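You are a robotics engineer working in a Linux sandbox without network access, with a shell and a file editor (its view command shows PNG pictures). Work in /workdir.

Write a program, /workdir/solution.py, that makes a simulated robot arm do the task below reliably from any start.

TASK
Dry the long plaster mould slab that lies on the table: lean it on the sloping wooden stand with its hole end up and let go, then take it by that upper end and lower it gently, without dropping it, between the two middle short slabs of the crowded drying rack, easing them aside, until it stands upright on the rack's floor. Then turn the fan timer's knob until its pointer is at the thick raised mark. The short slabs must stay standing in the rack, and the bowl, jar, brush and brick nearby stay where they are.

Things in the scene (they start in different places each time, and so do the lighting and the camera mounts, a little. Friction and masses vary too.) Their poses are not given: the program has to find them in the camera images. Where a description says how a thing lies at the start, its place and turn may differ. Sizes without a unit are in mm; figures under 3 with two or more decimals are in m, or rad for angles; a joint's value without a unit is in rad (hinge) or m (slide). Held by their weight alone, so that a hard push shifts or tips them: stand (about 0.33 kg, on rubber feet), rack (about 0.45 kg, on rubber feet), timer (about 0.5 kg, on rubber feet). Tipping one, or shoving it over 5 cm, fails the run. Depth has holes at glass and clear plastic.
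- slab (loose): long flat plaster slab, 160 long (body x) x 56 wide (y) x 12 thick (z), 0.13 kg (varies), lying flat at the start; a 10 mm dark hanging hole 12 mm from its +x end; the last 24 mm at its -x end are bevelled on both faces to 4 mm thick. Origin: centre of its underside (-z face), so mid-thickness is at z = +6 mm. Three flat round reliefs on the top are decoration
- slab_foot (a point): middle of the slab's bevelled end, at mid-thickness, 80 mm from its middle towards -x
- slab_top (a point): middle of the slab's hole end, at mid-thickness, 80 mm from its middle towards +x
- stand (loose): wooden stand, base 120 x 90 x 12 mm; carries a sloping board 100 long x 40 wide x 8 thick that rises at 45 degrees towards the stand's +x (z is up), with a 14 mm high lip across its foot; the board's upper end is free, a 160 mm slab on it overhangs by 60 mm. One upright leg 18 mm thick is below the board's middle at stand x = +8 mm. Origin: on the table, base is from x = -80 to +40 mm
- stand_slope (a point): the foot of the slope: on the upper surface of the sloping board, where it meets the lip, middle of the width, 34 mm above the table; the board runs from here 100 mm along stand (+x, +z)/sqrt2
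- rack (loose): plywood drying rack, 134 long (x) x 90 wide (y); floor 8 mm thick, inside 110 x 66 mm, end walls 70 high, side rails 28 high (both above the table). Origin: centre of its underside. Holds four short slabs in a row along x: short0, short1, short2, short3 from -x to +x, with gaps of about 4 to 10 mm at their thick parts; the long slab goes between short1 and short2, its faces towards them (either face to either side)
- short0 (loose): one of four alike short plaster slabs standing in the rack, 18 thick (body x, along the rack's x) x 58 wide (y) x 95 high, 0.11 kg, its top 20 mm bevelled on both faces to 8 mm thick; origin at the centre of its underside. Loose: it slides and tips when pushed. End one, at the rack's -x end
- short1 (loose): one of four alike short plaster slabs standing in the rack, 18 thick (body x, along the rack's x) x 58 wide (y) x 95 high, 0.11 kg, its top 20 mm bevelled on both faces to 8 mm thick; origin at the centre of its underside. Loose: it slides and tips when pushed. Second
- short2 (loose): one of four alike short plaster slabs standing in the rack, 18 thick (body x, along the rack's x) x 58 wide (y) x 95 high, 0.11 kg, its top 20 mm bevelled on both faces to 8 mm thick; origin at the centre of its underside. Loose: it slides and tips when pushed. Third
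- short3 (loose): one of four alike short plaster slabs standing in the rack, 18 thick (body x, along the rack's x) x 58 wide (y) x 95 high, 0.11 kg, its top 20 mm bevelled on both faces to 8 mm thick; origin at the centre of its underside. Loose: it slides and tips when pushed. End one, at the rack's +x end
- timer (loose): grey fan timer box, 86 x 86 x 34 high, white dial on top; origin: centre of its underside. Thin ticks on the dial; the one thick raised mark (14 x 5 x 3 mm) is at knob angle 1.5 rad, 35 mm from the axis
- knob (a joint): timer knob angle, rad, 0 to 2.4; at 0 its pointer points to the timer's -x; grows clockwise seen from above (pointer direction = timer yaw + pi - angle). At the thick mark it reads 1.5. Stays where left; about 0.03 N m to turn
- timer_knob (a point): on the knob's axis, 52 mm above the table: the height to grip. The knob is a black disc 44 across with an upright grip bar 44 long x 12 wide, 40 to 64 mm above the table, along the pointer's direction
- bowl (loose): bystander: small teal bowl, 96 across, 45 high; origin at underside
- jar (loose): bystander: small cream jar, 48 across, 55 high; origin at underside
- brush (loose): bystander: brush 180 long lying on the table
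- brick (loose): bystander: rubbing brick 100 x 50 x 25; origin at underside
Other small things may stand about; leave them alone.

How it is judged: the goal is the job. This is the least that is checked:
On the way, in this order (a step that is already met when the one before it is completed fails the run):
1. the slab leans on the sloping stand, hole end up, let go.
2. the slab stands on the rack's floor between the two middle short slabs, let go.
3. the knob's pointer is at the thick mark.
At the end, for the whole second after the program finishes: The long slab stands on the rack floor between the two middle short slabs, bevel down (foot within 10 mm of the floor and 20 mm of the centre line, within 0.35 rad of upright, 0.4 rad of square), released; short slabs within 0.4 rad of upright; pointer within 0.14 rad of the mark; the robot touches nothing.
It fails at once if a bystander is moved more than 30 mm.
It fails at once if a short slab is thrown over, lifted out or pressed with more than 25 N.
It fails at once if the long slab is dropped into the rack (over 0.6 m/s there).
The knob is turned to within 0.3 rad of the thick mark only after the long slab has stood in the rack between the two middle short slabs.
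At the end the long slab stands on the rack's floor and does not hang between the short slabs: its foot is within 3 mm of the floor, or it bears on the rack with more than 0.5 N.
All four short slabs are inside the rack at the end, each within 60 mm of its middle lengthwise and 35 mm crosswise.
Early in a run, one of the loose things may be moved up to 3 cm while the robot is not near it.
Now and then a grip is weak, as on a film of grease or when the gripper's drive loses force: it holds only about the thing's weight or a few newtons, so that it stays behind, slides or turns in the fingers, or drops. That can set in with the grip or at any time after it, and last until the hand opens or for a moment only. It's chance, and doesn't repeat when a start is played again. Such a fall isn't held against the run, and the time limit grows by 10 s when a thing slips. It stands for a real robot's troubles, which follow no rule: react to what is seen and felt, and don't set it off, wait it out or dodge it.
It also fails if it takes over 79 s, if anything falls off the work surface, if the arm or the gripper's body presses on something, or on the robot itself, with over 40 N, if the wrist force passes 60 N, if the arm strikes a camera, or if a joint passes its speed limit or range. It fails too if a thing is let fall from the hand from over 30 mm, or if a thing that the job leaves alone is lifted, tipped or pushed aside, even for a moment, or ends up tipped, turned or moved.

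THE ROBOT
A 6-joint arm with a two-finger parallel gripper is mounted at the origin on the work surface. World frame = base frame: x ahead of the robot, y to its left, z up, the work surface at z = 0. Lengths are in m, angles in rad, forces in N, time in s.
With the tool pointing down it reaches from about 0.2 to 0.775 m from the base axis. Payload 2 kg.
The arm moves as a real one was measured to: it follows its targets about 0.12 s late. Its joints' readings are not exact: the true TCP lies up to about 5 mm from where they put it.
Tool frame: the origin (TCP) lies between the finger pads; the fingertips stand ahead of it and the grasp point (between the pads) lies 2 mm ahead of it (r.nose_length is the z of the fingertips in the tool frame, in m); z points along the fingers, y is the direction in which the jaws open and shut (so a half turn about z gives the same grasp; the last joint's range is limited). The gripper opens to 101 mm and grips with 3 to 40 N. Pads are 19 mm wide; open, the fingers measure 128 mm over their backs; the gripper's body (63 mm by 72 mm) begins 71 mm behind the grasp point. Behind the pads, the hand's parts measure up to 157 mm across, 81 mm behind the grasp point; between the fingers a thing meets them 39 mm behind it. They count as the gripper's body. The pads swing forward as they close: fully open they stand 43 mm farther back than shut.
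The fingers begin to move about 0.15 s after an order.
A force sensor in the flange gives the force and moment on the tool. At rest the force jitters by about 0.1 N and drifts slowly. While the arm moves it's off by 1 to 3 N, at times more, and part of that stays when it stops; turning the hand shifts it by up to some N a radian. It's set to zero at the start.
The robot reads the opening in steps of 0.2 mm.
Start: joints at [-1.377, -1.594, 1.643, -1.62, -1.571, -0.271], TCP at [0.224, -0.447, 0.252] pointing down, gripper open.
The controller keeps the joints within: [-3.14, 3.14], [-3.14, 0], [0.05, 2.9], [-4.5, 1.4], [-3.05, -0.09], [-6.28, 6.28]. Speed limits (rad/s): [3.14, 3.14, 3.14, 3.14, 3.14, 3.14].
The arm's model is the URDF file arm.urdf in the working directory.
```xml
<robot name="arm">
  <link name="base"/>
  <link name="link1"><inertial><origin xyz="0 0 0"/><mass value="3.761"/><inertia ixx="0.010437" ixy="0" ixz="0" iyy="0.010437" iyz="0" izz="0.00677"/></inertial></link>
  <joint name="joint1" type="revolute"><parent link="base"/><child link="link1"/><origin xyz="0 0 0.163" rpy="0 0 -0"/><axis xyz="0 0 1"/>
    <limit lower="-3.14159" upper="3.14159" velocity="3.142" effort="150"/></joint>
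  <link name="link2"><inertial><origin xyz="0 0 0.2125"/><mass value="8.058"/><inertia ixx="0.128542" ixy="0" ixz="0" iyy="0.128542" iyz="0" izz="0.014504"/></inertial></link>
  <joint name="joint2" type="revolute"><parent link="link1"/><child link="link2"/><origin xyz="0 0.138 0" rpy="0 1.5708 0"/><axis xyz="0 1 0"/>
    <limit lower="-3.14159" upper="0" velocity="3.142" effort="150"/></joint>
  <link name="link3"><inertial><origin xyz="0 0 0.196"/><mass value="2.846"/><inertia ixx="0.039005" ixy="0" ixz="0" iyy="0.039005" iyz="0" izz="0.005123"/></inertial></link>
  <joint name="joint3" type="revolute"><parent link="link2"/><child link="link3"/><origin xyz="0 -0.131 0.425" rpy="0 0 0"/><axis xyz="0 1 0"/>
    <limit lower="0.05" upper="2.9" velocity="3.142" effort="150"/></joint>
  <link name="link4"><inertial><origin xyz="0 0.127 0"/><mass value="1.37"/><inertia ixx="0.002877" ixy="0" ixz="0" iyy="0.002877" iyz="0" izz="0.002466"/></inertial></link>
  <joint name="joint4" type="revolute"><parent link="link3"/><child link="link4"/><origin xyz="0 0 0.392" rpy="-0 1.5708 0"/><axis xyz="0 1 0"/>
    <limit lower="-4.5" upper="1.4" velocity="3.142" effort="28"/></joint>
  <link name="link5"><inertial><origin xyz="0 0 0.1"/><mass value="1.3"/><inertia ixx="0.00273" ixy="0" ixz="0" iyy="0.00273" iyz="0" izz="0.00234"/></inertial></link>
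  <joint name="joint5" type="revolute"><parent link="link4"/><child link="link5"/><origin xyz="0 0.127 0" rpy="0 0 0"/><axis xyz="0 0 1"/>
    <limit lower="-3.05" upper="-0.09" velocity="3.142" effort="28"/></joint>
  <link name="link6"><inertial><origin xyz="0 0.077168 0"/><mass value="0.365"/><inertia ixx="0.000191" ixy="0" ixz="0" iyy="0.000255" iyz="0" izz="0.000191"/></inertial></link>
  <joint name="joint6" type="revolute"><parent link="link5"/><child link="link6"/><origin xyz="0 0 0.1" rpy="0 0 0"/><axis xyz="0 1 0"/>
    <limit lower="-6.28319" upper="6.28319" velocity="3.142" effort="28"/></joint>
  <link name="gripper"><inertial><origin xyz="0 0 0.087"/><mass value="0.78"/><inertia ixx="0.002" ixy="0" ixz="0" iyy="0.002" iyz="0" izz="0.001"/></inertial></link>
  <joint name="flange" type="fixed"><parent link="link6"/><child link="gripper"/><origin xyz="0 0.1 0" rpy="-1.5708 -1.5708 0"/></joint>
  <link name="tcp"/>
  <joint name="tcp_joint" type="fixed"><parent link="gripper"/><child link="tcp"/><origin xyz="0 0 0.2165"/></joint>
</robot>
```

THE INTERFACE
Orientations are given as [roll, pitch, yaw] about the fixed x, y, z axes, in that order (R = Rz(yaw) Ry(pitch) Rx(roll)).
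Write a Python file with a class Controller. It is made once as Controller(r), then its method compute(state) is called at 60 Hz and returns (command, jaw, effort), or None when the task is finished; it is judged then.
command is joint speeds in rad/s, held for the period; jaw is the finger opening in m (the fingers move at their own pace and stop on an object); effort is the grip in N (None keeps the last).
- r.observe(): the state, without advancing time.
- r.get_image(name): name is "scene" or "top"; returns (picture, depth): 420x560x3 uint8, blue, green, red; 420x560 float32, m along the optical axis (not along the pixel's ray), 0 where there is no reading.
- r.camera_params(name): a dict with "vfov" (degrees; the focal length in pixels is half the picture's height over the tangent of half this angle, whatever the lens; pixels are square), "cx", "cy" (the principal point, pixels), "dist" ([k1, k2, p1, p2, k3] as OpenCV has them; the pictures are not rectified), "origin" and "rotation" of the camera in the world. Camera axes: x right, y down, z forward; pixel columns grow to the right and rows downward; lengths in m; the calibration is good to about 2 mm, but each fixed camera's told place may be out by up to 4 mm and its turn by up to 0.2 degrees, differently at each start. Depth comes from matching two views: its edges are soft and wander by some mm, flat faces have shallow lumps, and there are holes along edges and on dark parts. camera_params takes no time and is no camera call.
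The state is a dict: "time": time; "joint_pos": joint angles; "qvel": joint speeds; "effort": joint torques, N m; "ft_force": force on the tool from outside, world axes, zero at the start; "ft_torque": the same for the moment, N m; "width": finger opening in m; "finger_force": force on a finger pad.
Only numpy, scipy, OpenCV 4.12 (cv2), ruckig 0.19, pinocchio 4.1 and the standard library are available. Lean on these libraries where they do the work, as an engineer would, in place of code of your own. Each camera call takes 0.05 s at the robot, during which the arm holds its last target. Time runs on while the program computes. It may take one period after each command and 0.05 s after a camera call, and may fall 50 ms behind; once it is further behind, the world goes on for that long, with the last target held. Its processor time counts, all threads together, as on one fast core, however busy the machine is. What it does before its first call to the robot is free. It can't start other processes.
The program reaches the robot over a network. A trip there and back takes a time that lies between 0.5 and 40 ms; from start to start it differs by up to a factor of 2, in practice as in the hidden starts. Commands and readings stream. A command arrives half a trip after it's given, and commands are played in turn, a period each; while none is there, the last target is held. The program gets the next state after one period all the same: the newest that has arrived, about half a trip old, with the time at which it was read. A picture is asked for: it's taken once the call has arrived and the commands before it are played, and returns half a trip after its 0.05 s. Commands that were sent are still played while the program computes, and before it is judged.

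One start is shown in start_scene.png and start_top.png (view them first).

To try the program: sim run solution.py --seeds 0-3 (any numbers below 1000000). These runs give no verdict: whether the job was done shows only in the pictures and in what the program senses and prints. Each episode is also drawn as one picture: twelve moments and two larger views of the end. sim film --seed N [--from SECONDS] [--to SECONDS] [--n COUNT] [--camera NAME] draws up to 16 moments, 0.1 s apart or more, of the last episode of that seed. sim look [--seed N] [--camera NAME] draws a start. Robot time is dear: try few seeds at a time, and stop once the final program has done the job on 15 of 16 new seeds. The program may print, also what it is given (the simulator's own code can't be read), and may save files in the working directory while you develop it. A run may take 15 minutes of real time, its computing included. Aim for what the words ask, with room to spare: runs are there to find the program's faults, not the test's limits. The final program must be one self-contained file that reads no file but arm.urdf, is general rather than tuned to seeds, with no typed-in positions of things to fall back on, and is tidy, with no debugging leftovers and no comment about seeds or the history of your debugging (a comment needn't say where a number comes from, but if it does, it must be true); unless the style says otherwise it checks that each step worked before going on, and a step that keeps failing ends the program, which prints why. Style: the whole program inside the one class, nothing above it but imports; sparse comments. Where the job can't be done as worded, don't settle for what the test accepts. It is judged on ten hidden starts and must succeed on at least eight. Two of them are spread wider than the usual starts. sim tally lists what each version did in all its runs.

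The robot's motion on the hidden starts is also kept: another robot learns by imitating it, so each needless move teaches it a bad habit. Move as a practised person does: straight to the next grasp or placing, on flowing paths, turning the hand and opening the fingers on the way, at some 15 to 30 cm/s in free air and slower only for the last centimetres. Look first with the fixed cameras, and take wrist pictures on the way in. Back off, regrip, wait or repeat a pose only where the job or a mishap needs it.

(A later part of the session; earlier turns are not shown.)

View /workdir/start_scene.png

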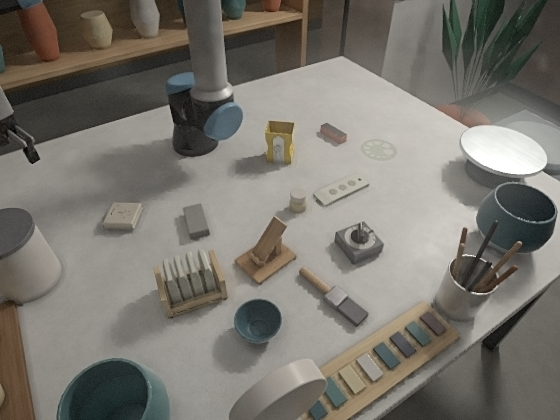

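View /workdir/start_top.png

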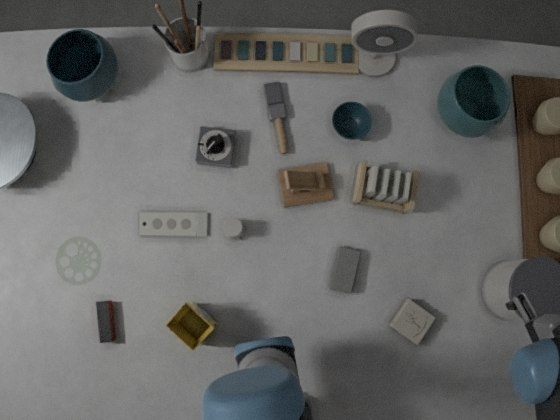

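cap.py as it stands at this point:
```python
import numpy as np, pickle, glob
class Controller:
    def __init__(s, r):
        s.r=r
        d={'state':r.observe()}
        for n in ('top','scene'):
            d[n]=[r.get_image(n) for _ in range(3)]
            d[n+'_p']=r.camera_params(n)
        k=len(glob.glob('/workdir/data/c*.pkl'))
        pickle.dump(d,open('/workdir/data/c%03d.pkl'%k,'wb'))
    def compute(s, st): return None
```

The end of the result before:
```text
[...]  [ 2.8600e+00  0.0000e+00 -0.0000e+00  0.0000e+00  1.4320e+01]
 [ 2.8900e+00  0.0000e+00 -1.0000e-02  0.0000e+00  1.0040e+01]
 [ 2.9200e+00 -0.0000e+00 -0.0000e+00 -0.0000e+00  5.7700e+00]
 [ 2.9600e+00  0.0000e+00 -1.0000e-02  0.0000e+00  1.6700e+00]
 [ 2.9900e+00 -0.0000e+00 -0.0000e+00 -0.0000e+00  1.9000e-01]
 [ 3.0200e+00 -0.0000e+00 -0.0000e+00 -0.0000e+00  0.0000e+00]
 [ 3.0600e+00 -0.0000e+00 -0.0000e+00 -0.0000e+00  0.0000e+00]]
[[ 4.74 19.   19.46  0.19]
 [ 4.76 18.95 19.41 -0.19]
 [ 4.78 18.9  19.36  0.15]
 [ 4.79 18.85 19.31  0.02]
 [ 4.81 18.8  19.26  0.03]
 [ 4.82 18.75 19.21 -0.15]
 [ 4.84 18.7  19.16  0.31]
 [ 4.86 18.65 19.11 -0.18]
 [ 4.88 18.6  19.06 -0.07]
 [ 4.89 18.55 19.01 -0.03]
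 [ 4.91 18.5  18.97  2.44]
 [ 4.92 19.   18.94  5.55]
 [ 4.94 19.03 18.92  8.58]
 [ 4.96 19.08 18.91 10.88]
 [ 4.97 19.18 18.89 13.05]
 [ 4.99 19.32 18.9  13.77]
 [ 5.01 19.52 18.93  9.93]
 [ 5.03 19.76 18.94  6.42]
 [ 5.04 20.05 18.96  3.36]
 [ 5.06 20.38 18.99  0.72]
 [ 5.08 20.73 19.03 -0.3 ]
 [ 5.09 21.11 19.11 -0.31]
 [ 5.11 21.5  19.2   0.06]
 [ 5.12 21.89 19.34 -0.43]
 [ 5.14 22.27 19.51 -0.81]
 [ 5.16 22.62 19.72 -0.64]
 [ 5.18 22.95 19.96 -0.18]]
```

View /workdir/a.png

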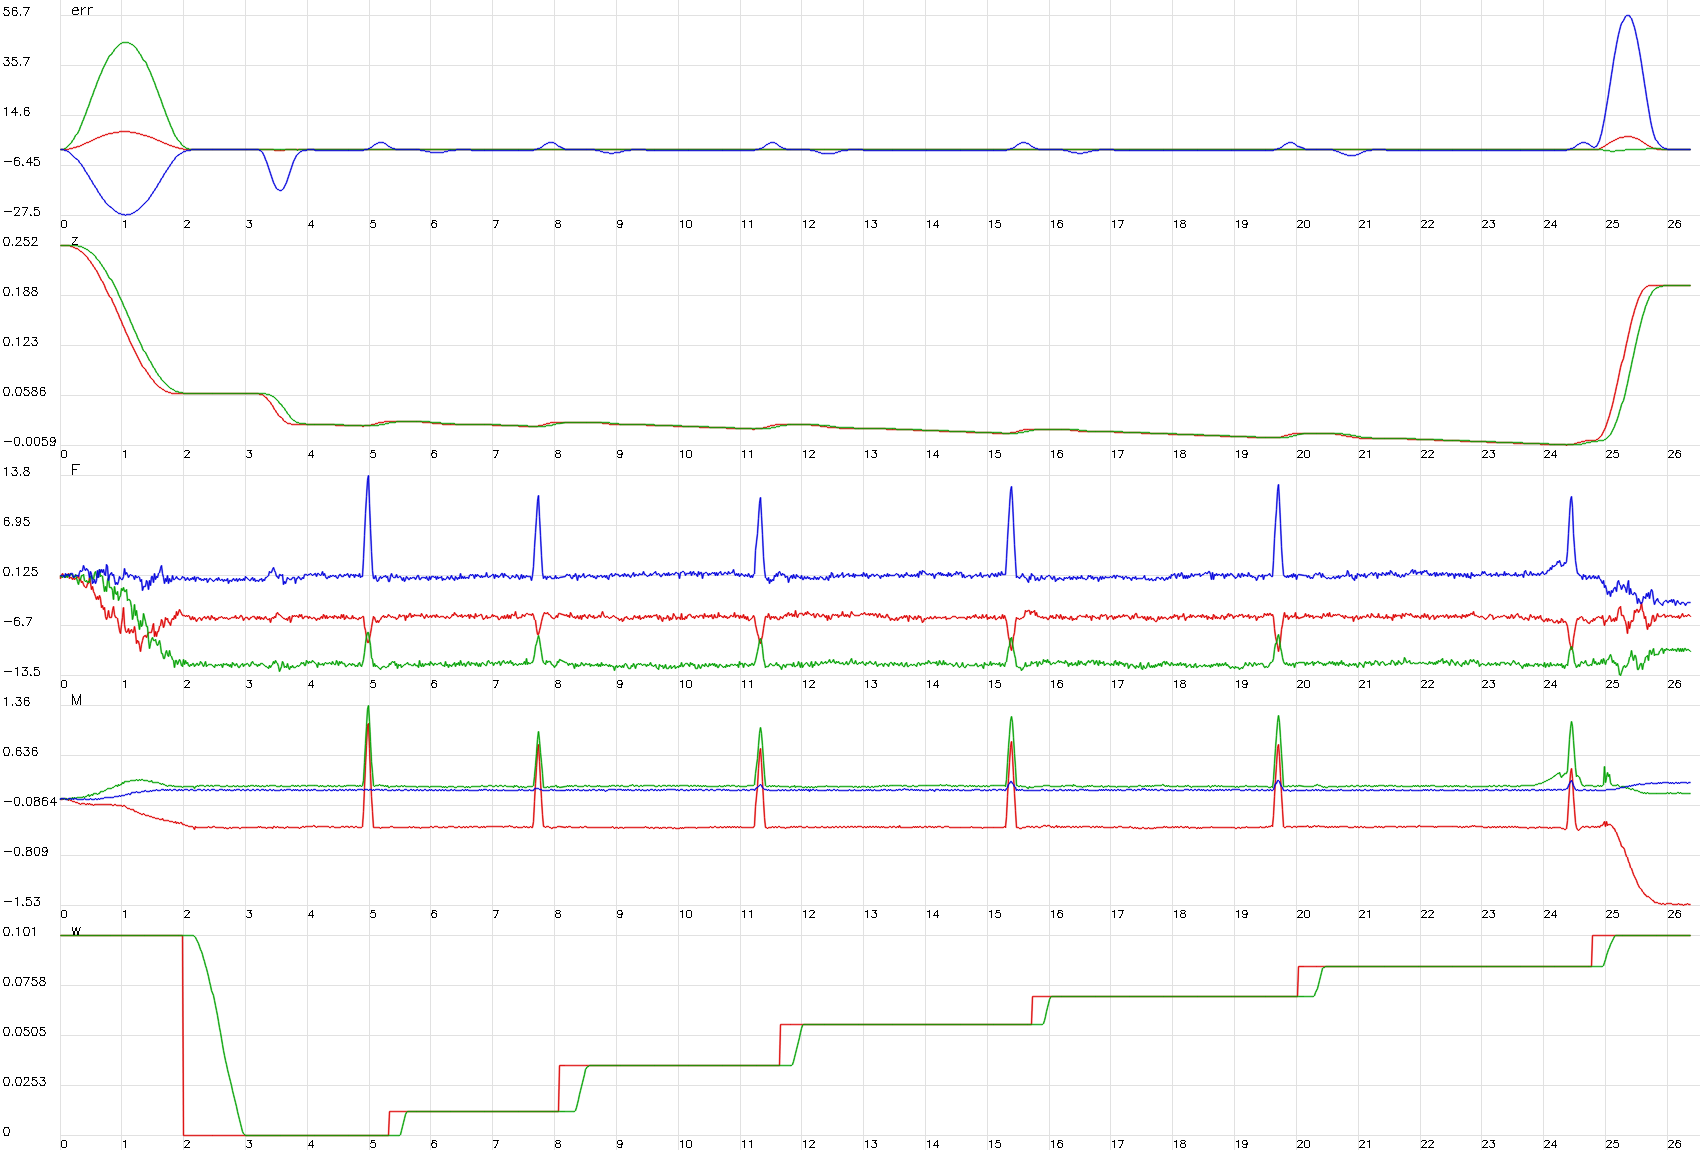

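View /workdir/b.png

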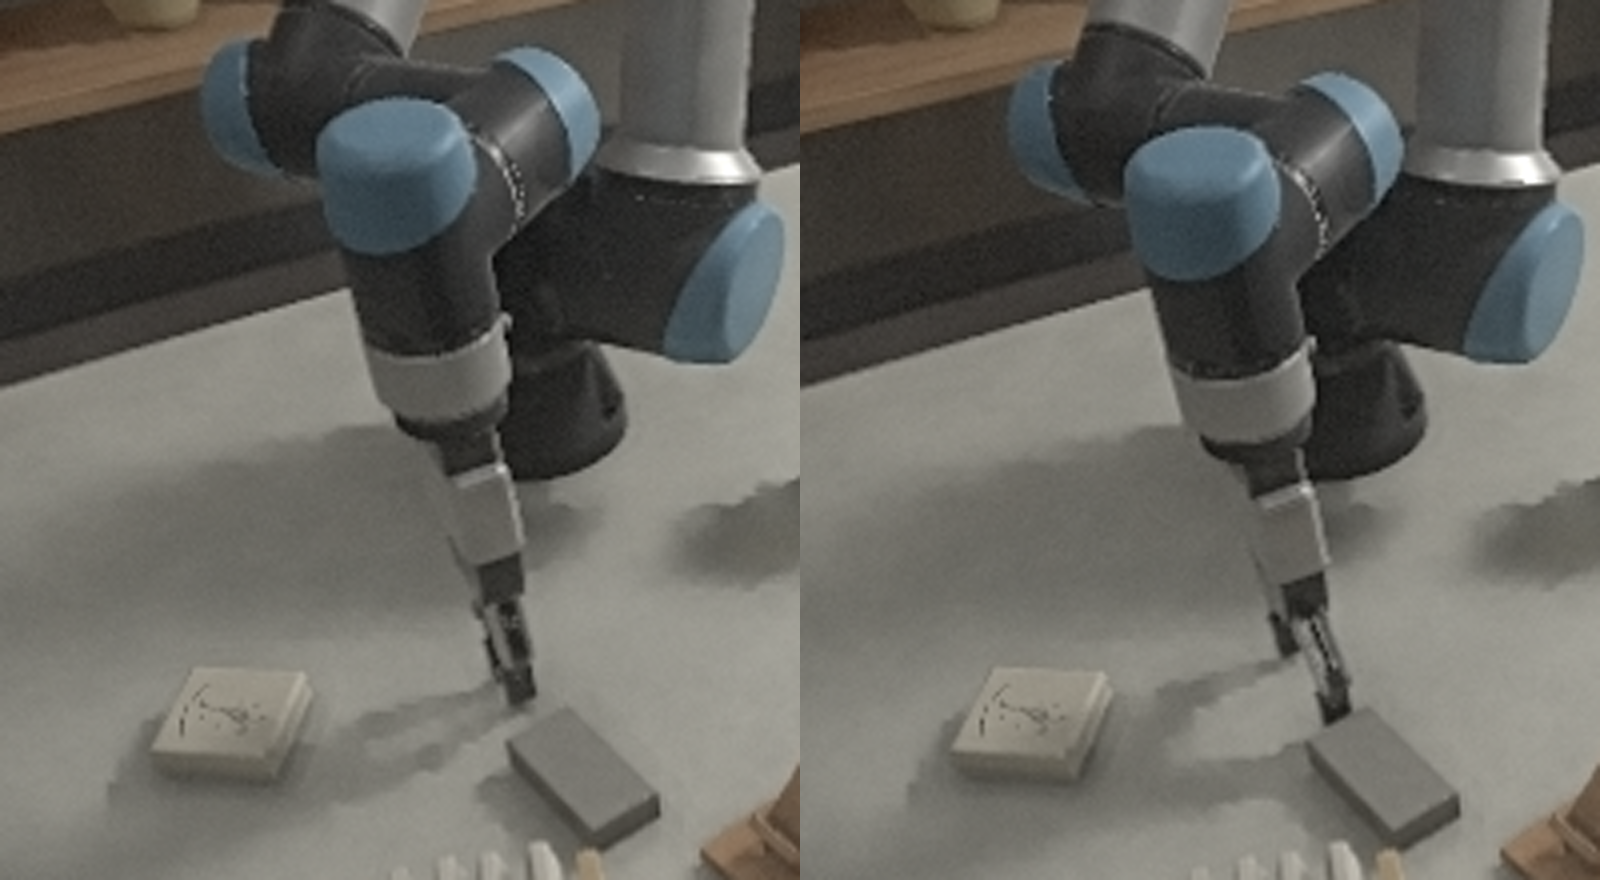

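```bash
cd /workdir; cat > vis.py <<'E'
from itertools import product
from types import SimpleNamespace

import cv2
import numpy as np
import pinocchio as pin
from scipy import ndimage
from scipy.spatial import ConvexHull
from scipy.stats import qmc


class Controller:
    CELL = 0.005
    MAP_CORNER = np.array([0.12, -0.60])
    MAP_SHAPE = (144, 240)
    PROFILE = np.arange(-30, 31) / 3.0

    # ---- shapes (built in mm, used in m) ----

    @staticmethod
    def pose(p=(0, 0, 0), rpy=(0, 0, 0)):
        return pin.SE3(pin.rpy.rpyToMatrix(*map(float, rpy)), np.array(p, float))

    @staticmethod
    def apply(T, points):
        return points @ T.rotation.T + T.translation

    @staticmethod
    def box(xs, ys, zs):
        return np.array(list(product(xs, ys, zs)), float)

    def shape(self, parts, rings=(), screens=()):
        """Edge samples of convex parts and of flat rings (x, z, radius, facing); screens only hide."""
        hulls, points, tangents, facing = [], [], [], []
        for k, corners in enumerate([*parts, *screens]):
            hull = ConvexHull(corners / 1000)
            hulls.append(np.unique(hull.equations.round(7), axis=0))
            if k >= len(parts):
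                continue
            for i, j in np.argwhere(hull.neighbors > np.arange(len(hull.neighbors))[:, None]):
                if hull.equations[i, :3] @ hull.equations[hull.neighbors[i, j], :3] > 0.98:
                    continue
                a, b = hull.points[np.delete(hull.simplices[i], j)]
                length = np.linalg.norm(b - a)
                n = max(1, int(length / 0.005))
                points += [a + (b - a) * (s + 0.5) / n for s in range(n)]
                tangents += [(b - a) / length] * n
                facing += [0] * n
        for x, z, radius, side in rings:
            for a in np.linspace(0, 2 * np.pi, max(12, int(1.3 * radius)), endpoint=False):
                points.append(np.array([x + radius * np.cos(a), radius * np.sin(a), z]) / 1000)
                tangents.append([-np.sin(a), np.cos(a), 0])
                facing.append(side)
        return SimpleNamespace(planes=np.vstack(hulls), starts=np.cumsum([0] + [len(h) for h in hulls[:-1]]),
                               points=np.array(points), tangents=np.array(tangents), facing=np.array(facing))

    def build_shapes(self):
        box = self.box
        slab = np.vstack([box((-56, 80), (-28, 28), (-6, 6)), box((-80,), (-28, 28), (-2, 2))])
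        holes = [(68, 6, 5, 1), (68, -6, 5, -1)]
        reliefs = [(x, 6.5, 12, 1) for x in (-28, 5, 38)]
        self.slope = self.pose((-0.030, 0, 0.034), (0, -np.pi / 4, 0))
        board, lip = (self.apply(self.slope, b / 1000) * 1000
                      for b in (box((0, 100), (-20, 20), (-8, 0)), box((-6, 0), (-20, 20), (-8, 14))))
        stand = [box((-80, 40), (-45, 45), (3, 12)), board, lip]
        leg = box((-1, 17), (-15, 15), (12, 60))
        rack = [box(xs, (-45, 45), (3, 70)) for xs in ((-67, -55), (55, 67))]
        rack += [box((-55, 55), ys, (3, 28)) for ys in ((-45, -33), (33, 45))]
        short = np.vstack([box((-9, 9), (-29, 29), (8, 83)), box((-4, 4), (-29, 29), (103,))])
        row = [short + (x, 0, 0) for x in (-39, -13, 13, 39)]
        case, bar = box((-43, 43), (-43, 43), (2, 34)), box((-22, 22), (-6, 6), (40, 64))
        hub = box((-14, 14), (-14, 14), (34, 60))
        self.shapes = {
            "slab": self.shape([slab], holes + reliefs),
            "stand": self.shape(stand, screens=[leg]),
            "rack": self.shape(rack, screens=[box((-48, 48), (-29, 29), (8, 98))]),
            "short": self.shape([short], screens=[short + (x, 0, 0) for x in (-25, 25)] + rack[2:]),
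            "timer": self.shape([case], [(0, 35.5, 39, 1), (0, 39, 22, 1)], [hub]),
            "bar": self.shape([bar]),
        }
        self.templates = {
            "slab": self.height_templates([slab + (0, 0, 6)], np.pi),
            "stand": self.height_templates(stand, 2 * np.pi),
            "rack": self.height_templates(rack + [box((-48, 48), (-29, 29), (8, 95))], np.pi),
            "timer": self.height_templates([case, box((-16, 16), (-16, 16), (34, 52))], np.pi / 2),
        }
        self.trials = 2 * qmc.Halton(6, scramble=False).random(1200) - 1
        self.trials[0] = 0

    def height_templates(self, parts, period):
        """For each yaw, the spectra that give a masked squared difference against the height map."""
        rows, cols = self.MAP_SHAPE
        grid = np.stack(np.meshgrid(np.fft.fftfreq(rows, 1 / rows), np.fft.fftfreq(cols, 1 / cols),
                                    indexing="ij"), -1) * self.CELL * 1000
        yaws, spectra = np.arange(0, period - 0.01, np.pi / 18), []
        for yaw in yaws:
            xy = grid @ self.pose(rpy=(0, 0, yaw)).rotation[:2, :2]
            height = np.zeros(self.MAP_SHAPE)
            for corners in parts:
                planes = ConvexHull(corners).equations
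                z = -(xy @ planes[:, :2].T + planes[:, 3]) / np.where(abs(planes[:, 2]) < 1e-6, 1e-6, planes[:, 2])
                top, bottom = z[..., planes[:, 2] > -1e-6].min(-1), z[..., planes[:, 2] <= -1e-6].max(-1)
                height = np.maximum(height, np.where(top > bottom, top / 1000, 0))
            mask = ndimage.maximum_filter(height > 0, 5, mode="wrap").astype(float)
            height = ndimage.gaussian_filter(height, 0.8, mode="wrap")
            mask /= np.sum(mask * height ** 2)
            spectra.append([np.fft.rfft2(m).conj() for m in (mask, -2 * mask * height)])
        return SimpleNamespace(yaws=yaws, spectra=np.array(spectra, np.complex64), ceiling=height.max() * 1.3 + 0.01)

    # ---- cameras ----

    def open_camera(self, name):
        p = self.r.camera_params(name)
        f = 210 / np.tan(np.radians(p["vfov"]) / 2)
        K = np.array([[f, 0, p["cx"]], [0, f, p["cy"]], [0, 0, 1]])
        dist = np.array(p["dist"], float)
        rays = cv2.initInverseRectificationMap(K, dist, np.eye(3), np.eye(3), (560, 420), cv2.CV_32FC2)[0]
        return SimpleNamespace(name=name, K=K, dist=dist, T=self.pose(p["origin"], p["rotation"]), scale=None,
                               rays=np.dstack([rays, np.ones((420, 560), np.float32)]))

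    def look(self):
        for cam in self.cameras:
            picture, depth = self.r.get_image(cam.name)
            cam.colour = cv2.GaussianBlur(cv2.log(picture.astype(np.float32) + 25), (0, 0), 0.6)
            if cam.scale is None:
                cam.scale = self.depth_scale(cam, depth)
            cam.depth = cv2.medianBlur(depth, 3) * cam.scale

    def depth_scale(self, cam, depth):
        """The factor on depth that puts the table at z = 0."""
        points = self.apply(cam.T, cam.rays[::4, ::4] * depth[::4, ::4, None])
        z = points[(abs(points[..., 2]) < 0.02) & (np.hypot(points[..., 0] - 0.45, points[..., 1]) < 0.35), 2]
        level = np.median(z[abs(z - np.median(z)) < 0.007])
        return np.float32(cam.T.translation[2] / (cam.T.translation[2] - level))

    def project(self, cam, points):
        local = self.apply(cam.T.inverse(), points)
        x, y = (local[:, :2] / local[:, 2:]).T
        k1, k2, p1, p2, k3 = cam.dist
        r2 = x * x + y * y
        radial = 1 + r2 * (k1 + r2 * (k2 + r2 * k3)) + 2 * (p1 * y + p2 * x)
        return np.c_[x * radial + p2 * r2, y * radial + p1 * r2] * cam.K[0, 0] + cam.K[:2, 2], local[:, 2]

    @staticmethod
    def sample(image, uv, mode=cv2.INTER_LINEAR):
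        return cv2.remap(image, uv.astype(np.float32), None, mode, borderMode=cv2.BORDER_REPLICATE)

    def shade(self, cam, points):
        return self.sample(cam.colour, self.project(cam, points)[0][None])[0].mean(-1)

    def cloud(self, cam):
        return self.apply(cam.T, (cam.rays * cam.depth[..., None])[cam.depth > 0])

    def height_map(self):
        maps = []
        for cam in self.cameras:
            points = self.cloud(cam)
            i, j = np.rint((points[:, :2] - self.MAP_CORNER) / self.CELL).astype(int).T
            keep = (i >= 0) & (j >= 0) & (i < self.MAP_SHAPE[0]) & (j < self.MAP_SHAPE[1]) & (points[:, 2] < 0.2)
            height = np.full(np.prod(self.MAP_SHAPE), -1.0)
            np.maximum.at(height, (i * self.MAP_SHAPE[1] + j)[keep], points[keep, 2])
            maps.append(height.reshape(self.MAP_SHAPE))
        seen = np.array(maps) > -0.02
        return np.sum(maps * seen, 0) / np.maximum(seen.sum(0), 1)

    # ---- fitting shapes to the pictures ----

    def candidates(self, name, height, count):
        """The best matches of a thing's height template, as (misfit, pose)."""
        template = self.templates[name]
        height = np.minimum(height, template.ceiling).astype(np.float32)
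        spectrum = template.spectra[:, 0] * np.fft.rfft2(height ** 2) + template.spectra[:, 1] * np.fft.rfft2(height)
        misfit = 1 + np.fft.irfft2(spectrum)
        best, found = misfit.min(0), []
        for _ in range(count):
            i, j = np.unravel_index(best.argmin(), best.shape)
            xy = self.MAP_CORNER + self.CELL * np.array([i, j])
            found.append((best[i, j], self.pose((*xy, 0), (0, 0, template.yaws[misfit[:, i, j].argmin()]))))
            best[max(i - 8, 0):i + 9, max(j - 8, 0):j + 9] = np.inf
        return found

    def edges(self, shape, T, cam):
        """For each visible edge sample: its pixel shift per body twist, and the picture's edges across it."""
        eye = T.actInv(cam.T.translation)
        rays = eye - shape.points
        rays /= np.linalg.norm(rays, axis=1, keepdims=True)
        rate = rays @ shape.planes[:, :3].T + 1e-9
        reach = -(shape.points @ shape.planes[:, :3].T + shape.planes[:, 3] + 0.0002) / rate
        enter = np.maximum.reduceat(np.where(rate < 0, reach, 0), shape.starts, axis=1)
        leave = np.minimum.reduceat(np.where(rate > 0, reach, 9), shape.starts, axis=1)
        uv, distance = self.project(cam, self.apply(T, shape.points))
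        depth = self.sample(cam.depth, uv[None], cv2.INTER_NEAREST)[0]
        visible = (enter >= leave).all(1) & ((shape.facing == 0) | (shape.facing * rays[:, 2] > 0.3))
        visible &= (depth == 0) | (depth > distance - 0.06)
        if not visible.any():
            return np.zeros((0, 6)), np.zeros((0, len(self.PROFILE)), np.float32)
        points, uv = shape.points[visible], uv[visible]
        slope = np.stack([self.project(cam, self.apply(T, points + d))[0] - uv for d in 1e-4 * np.eye(3)], -1) / 1e-4
        along = np.einsum("nij,nj->ni", slope, shape.tangents[visible])
        along /= np.linalg.norm(along, axis=1, keepdims=True)
        across = along[:, ::-1] * (1, -1)
        shift = np.einsum("ni,nij->nj", across, slope)
        line = uv[:, None] + across[:, None] * self.PROFILE[:, None]
        profile = sum(self.sample(cam.colour, line + s * along[:, None]) for s in (-1.2, 0, 1.2)) / 3
        change = np.linalg.norm(cv2.filter2D(profile, -1, np.float32([[-1, -1, 0, 1, 1]]) / 2), axis=2)
        peaks = change >= cv2.dilate(change, np.ones((1, 7), np.uint8))
        return np.c_[shift, np.cross(points, shift)], peaks * change ** 2 / (change ** 2 + np.float32(0.04 ** 2))

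    def align(self, name, T, spread, cameras=None, rounds=2):
        """Search around T, within spread (body x, y, z, then turns), for the pose that fits the edges."""
        spread, moved = np.array(spread, float), np.zeros(6)
        size = len(self.PROFILE)
        for k in range(rounds):
            jac, peaks = map(np.vstack, zip(*[self.edges(self.shapes[name], T, cam) for cam in cameras or self.cameras]))
            if len(jac) < 20:
                return T, 0.0
            rows, twist = np.arange(len(jac)), np.zeros(6)
            for reach, count, blur in ((1, 1200, 0.9), (0.3, 300, 0.6))[k > 0:]:
                table = cv2.GaussianBlur(peaks, (19, 1), 3 * blur, borderType=cv2.BORDER_CONSTANT)[::2]
                twists = twist + self.trials[:count] * spread * reach
                index = np.clip(np.float32(3 * twists) @ np.float32(jac[::2].T) + size / 2, 0, size - 1).astype(np.int32)
                twist = twists[table.take(index + rows[:len(table)] * size).sum(1).argmax()]
            for _ in range(4):
                error = self.PROFILE - (jac @ twist)[:, None]
                support = peaks * np.exp(-error ** 2 / 0.8)
                pick = support.argmax(1)
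                weight, scaled = support[rows, pick], jac * spread
                prior = 10 * (moved + twist) / np.maximum(spread, 1e-9)
                twist = twist + spread * np.linalg.solve(scaled.T * weight @ scaled + 10 * np.eye(6),
                                                         scaled.T @ (weight * error[rows, pick]) - prior)
            T = T * pin.SE3(pin.exp3(twist[3:]), twist[:3])
            moved += twist
        return T, float(weight.mean())

    def hole_contrast(self, T):
        ring = np.array([[0, 0, 0], [0, 0.012, 0], [0, -0.012, 0], [-0.011, 0, 0]])
        contrast = []
        for cam in self.cameras:
            side = np.sign(T.actInv(cam.T.translation)[2])
            shades = self.shade(cam, self.apply(T, ring + (0.068, 0, 0.006 * side)))
            contrast.append(np.median(shades[1:]) - shades[0])
        return contrast
E
cat > dv.py <<'E'
import pickle, numpy as np, cv2, time, pinocchio as pin
class R:
    nose_length=.017
    def __init__(s,k): s.d=pickle.load(open('data/c%03d.pkl'%k,'rb'))
    def camera_params(s,n): return s.d[n+'_p']
    def get_image(s,n): return s.d[n][0]
    def observe(s): return s.d['state']
def tile(c,cam,items,S=4,H=40):
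    uv0=c.project(cam,items[0][1].act(np.array([0,0,0 if items[0][0]=='slab' else .04]))[None])[0][0].round().astype(int)
    im=np.clip((np.exp(cam.colour)-25)*1.3,0,255).astype('u1')
    im=cv2.resize(cv2.getRectSubPix(im,(2*H+1,2*H+1),tuple(map(float,uv0))),None,fx=S,fy=S,interpolation=cv2.INTER_CUBIC)
    for k,(n,T) in enumerate(items):
        sh=c.shapes[n]; J,_=c.edges(sh,T,cam)
        eye=T.actInv(cam.T.translation); rays=eye-sh.points; rays/=np.linalg.norm(rays,axis=1,keepdims=True)
        rate=rays@sh.planes[:,:3].T+1e-9; reach=-(sh.points@sh.planes[:,:3].T+sh.planes[:,3]+.0002)/rate
        vis=(np.maximum.reduceat(np.where(rate<0,reach,0),sh.starts,axis=1)>=np.minimum.reduceat(np.where(rate>0,reach,9),sh.starts,axis=1)).all(1)&((sh.facing==0)|(sh.facing*rays[:,2]>.3))
        for u in c.project(cam,c.apply(T,sh.points[vis]))[0]:
            p=((u-uv0+H+.5)*S-.5).round().astype(int); cv2.circle(im,tuple(map(int,p)),1,[(0,0,255),(255,0,0),(0,200,0)][k%3],-1)
    return im
def grid(ims,n):
    ims=ims+[ims[0]*0]*(-len(ims)%n)
    return np.vstack([np.hstack(ims[i:i+n]) for i in range(0,len(ims),n)])
E
cat > t1.py <<'E'
from dv import *; from vis import Controller as C
c=C(); t=time.time(); c.build_shapes(); print(time.time()-t)
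res={}
for k in range(24):
    c.r=R(k); t=time.time(); c.cameras=[c.open_camera(n) for n in('top','scene')]; c.look(); t1=time.time(); h=c.height_map(); t2=time.time()
    s=f'{k} '
    for n in('slab','stand','rack','timer'):
        cs=c.candidates(n,h,2); T=cs[0][1]
        s+=f'| {n} {cs[0][0]:.2f} {cs[1][0]:.2f} '
        if n=='slab':
            T=T*c.pose((0,0,.006)); T=max((c.align(n,T*c.pose(rpy=(0,0,a)),(.015,.012,0,0,0,.15),c.cameras[:1]) for a in (0,np.pi)),key=lambda x:c.hole_contrast(x[0])[0])[0]
        o=[c.align(n,T,(.014,.014,0,0,0,.15),[cam]) for cam in c.cameras]
        d=(o[0][0].translation-o[1][0].translation)*1e3; dy=np.degrees(pin.log3(o[0][0].rotation@o[1][0].rotation.T)[2])
        s+=f'{o[0][1]:.2f} {o[1][1]:.2f} d {d[0]:4.1f} {d[1]:4.1f} {dy:4.1f}'
        res[k,n]=[x[0] for x in o]
    print(s,'%.2f %.2f %.2f'%(t1-t,t2-t1,time.time()-t2))
    if k<2: res[k,'im']=[tile(c,cam,[(n,res[k,n][i])],5) for i,cam in enumerate(c.cameras) for n in('slab','stand','rack','timer')]
cv2.imwrite('a.png',grid(res[0,'im']+res[1,'im'],4))
pickle.dump(res,open('data/res.pkl','wb'))
E
OMP_NUM_THREADS=1 python t1.py
```

View /workdir/a.png

```text
0.39441347122192383
0 | slab 0.08 0.28 0.79 0.73 d  9.4 -2.9 -0.2| stand 0.10 0.27 0.55 0.61 d  8.3 12.5 -0.2| rack 0.11 0.27 0.60 0.59 d  8.1  2.0 -0.6| timer 0.08 0.14 0.52 0.57 d  8.0 -2.1  0.1 0.06 0.03 0.05
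1 | slab 0.10 0.37 0.64 0.63 d  4.8 -1.1 -0.7| stand 0.08 0.29 0.53 0.56 d  3.1  1.0 -1.2| rack 0.10 0.28 0.67 0.65 d 10.5 -3.5  0.6| timer 0.09 0.15 0.59 0.64 d  6.4 -3.2  1.2 0.07 0.02 0.04
2 | slab 0.07 0.33 0.69 0.71 d -0.3 -0.4 -0.0| stand 0.07 0.28 0.49 0.61 d  3.3 15.8 -0.5| rack 0.17 0.27 0.51 0.59 d  5.5 -2.4  0.1| timer 0.07 0.14 0.51 0.54 d  0.8 -0.6 -4.5 0.06 0.02 0.05
3 | slab 0.09 0.31 0.55 0.60 d -6.6  8.3  0.1| stand 0.11 0.28 0.50 0.50 d  2.9 10.3 -0.3| rack 0.16 0.25 0.52 0.56 d -1.2  7.4  0.0| timer 0.10 0.12 0.54 0.61 d -6.1  7.2  0.6 0.06 0.02 0.05
4 | slab 0.06 0.33 0.63 0.60 d  1.5 -3.1 -1.5| stand 0.11 0.25 0.58 0.57 d  4.2 11.4 -0.8| rack 0.16 0.25 0.69 0.58 d -1.1 -1.7 -0.5| timer 0.05 0.12 0.57 0.63 d  1.1 -5.7  1.0 0.06 0.02 0.04
5 | slab 0.08 0.34 0.63 0.63 d -0.4  1.6 -0.5| stand 0.08 0.28 0.54 0.64 d  4.1 12.4 -0.9| rack 0.10 0.29 0.56 0.64 d -3.7  1.8 -1.1| timer 0.06 0.10 0.52 0.63 d -1.8 -1.6  1.4 0.06 0.02 0.05
6 | slab 0.06 0.35 0.53 0.68 d -3.3 -1.9 -0.7| stand 0.10 0.28 0.40 0.53 d  1.1  9.5 -1.0| rack 0.12 0.26 0.55 0.61 d -2.2 -1.8  1.1| timer 0.08 0.11 0.57 0.52 d -2.7 -3.5  0.6 0.07 0.03 0.05
7 | slab 0.08 0.36 0.66 0.62 d -1.3 -4.0 -0.7| stand 0.11 0.30 0.57 0.63 d -1.0 -0.9 -0.6| rack 0.10 0.24 0.63 0.60 d  6.0 -3.1 -0.1| timer 0.07 0.14 0.53 0.55 d  0.0 -2.2  0.7 0.07 0.02 0.05
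8 | slab 0.09 0.24 0.65 0.66 d -6.6  3.9  0.3| stand 0.11 0.28 0.54 0.50 d -5.2 13.4 -1.0| rack 0.12 0.25 0.56 0.59 d  2.9 -2.7  0.5| timer 0.08 0.14 0.53 0.45 d -3.0 -2.7  3.3 0.07 0.02 0.05
9 | slab 0.08 0.28 0.74 0.72 d  7.2 -1.7 -0.4| stand 0.09 0.26 0.53 0.60 d  8.5 11.4 -1.4| rack 0.14 0.27 0.60 0.68 d  6.2 -0.9  0.3| timer 0.05 0.15 0.57 0.66 d  8.0 -4.3  0.6 0.07 0.02 0.05
10 | slab 0.13 0.35 0.61 0.52 d -2.2 -4.1 -0.7| stand 0.08 0.29 0.55 0.59 d -2.6  9.4 -0.7| rack 0.11 0.30 0.65 0.59 d -1.7 -3.8 -1.5| timer 0.08 0.15 0.52 0.52 d -3.2 -4.7 -0.9 0.07 0.02 0.05
11 | slab 0.08 0.34 0.60 0.64 d -1.8  2.3 -0.8| stand 0.09 0.31 0.56 0.62 d  2.0 14.3  0.0| rack 0.16 0.27 0.61 0.69 d -2.8  1.3 -0.4| timer 0.09 0.10 0.57 0.58 d -1.4  1.2 -0.1 0.07 0.02 0.05
12 | slab 0.10 0.35 0.81 0.72 d -6.1  4.7 -0.5| stand 0.13 0.27 0.51 0.55 d -4.9  4.1  0.9| rack 0.14 0.23 0.65 0.60 d -2.3  0.9 -0.8| timer 0.06 0.15 0.58 0.62 d -5.0  1.4  1.0 0.07 0.02 0.05
13 | slab 0.06 0.32 0.70 0.70 d  2.9  1.7 -0.1| stand 0.10 0.27 0.48 0.60 d  3.9  1.6 -0.3| rack 0.12 0.30 0.51 0.67 d  4.9 -0.3  0.6| timer 0.04 0.12 0.57 0.64 d  4.3  0.5 -0.6 0.06 0.02 0.05
14 | slab 0.07 0.29 0.64 0.62 d -1.4  1.3 -0.2| stand 0.10 0.27 0.50 0.63 d -0.9 16.2 -1.4| rack 0.14 0.25 0.60 0.65 d -2.7  1.0 -0.3| timer 0.08 0.15 0.55 0.61 d  1.3 -0.9  2.0 0.07 0.02 0.05
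15 | slab 0.07 0.35 0.70 0.69 d -2.6  2.8 -0.5| stand 0.09 0.29 0.48 0.58 d -1.8  2.9 -1.4| rack 0.10 0.29 0.51 0.60 d -3.5  1.3 -0.1| timer 0.08 0.13 0.60 0.65 d -0.9  2.7 -0.7 0.07 0.02 0.05
16 | slab 0.07 0.42 0.54 0.53 d -5.0 -2.7 -0.4| stand 0.09 0.29 0.56 0.54 d -1.5  7.1 -1.8| rack 0.11 0.26 0.51 0.63 d -6.2 -8.0 -0.5| timer 0.07 0.12 0.58 0.65 d -4.2 -5.5  0.1 0.06 0.02 0.04
17 | slab 0.08 0.27 0.49 0.62 d -7.6  6.2 -0.4| stand 0.10 0.27 0.51 0.60 d -8.2  5.8 -1.2| rack 0.18 0.25 0.54 0.65 d -1.6  4.9 -0.2| timer 0.10 0.13 0.64 0.60 d -6.9  3.1  0.3 0.06 0.02 0.05
18 | slab 0.06 0.29 0.50 0.60 d  6.6  1.1 -0.1| stand 0.10 0.28 0.49 0.60 d  1.4 16.8  0.5| rack 0.13 0.26 0.58 0.56 d  4.7  3.6 -0.1| timer 0.07 0.12 0.57 0.64 d  4.3  2.7 -1.2 0.06 0.02 0.05
19 | slab 0.07 0.32 0.77 0.70 d -6.5  0.9 -0.4| stand 0.12 0.28 0.55 0.60 d -5.9 15.1  0.9| rack 0.09 0.27 0.50 0.55 d -0.5 -1.5 -0.0| timer 0.06 0.13 0.50 0.57 d -4.2 -1.7  4.5 0.07 0.02 0.05
20 | slab 0.08 0.34 0.51 0.60 d -0.0  0.8  0.3| stand 0.09 0.30 0.50 0.56 d -0.6 14.0 -2.1| rack 0.12 0.27 0.58 0.67 d -0.4 -1.3 -0.2| timer 0.07 0.13 0.66 0.56 d -1.6 -1.9  1.4 0.07 0.02 0.05
21 | slab 0.11 0.26 0.42 0.75 d  0.2 -2.8 -3.5| stand 0.08 0.28 0.43 0.56 d  2.0 -2.7 -1.0| rack 0.12 0.27 0.47 0.50 d 15.5 -2.8 -5.8| timer 0.07 0.09 0.60 0.57 d  3.3 -5.3  0.8 0.07 0.02 0.05
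22 | slab 0.06 0.33 0.45 0.60 d  9.1  1.3  0.0| stand 0.11 0.28 0.39 0.59 d 11.8 16.4 -4.1| rack 0.12 0.28 0.56 0.64 d  5.3  2.8 -0.6| timer 0.07 0.15 0.59 0.59 d  5.4  1.2  0.3 0.07 0.02 0.05
23 | slab 0.05 0.28 0.63 0.59 d  1.7 -4.9 -0.4| stand 0.09 0.28 0.47 0.60 d  4.2 10.7 -1.9| rack 0.11 0.26 0.56 0.63 d  4.7 -6.7  0.8| timer 0.06 0.15 0.64 0.58 d  3.0 -6.9 -0.4 0.07 0.02 0.05
```

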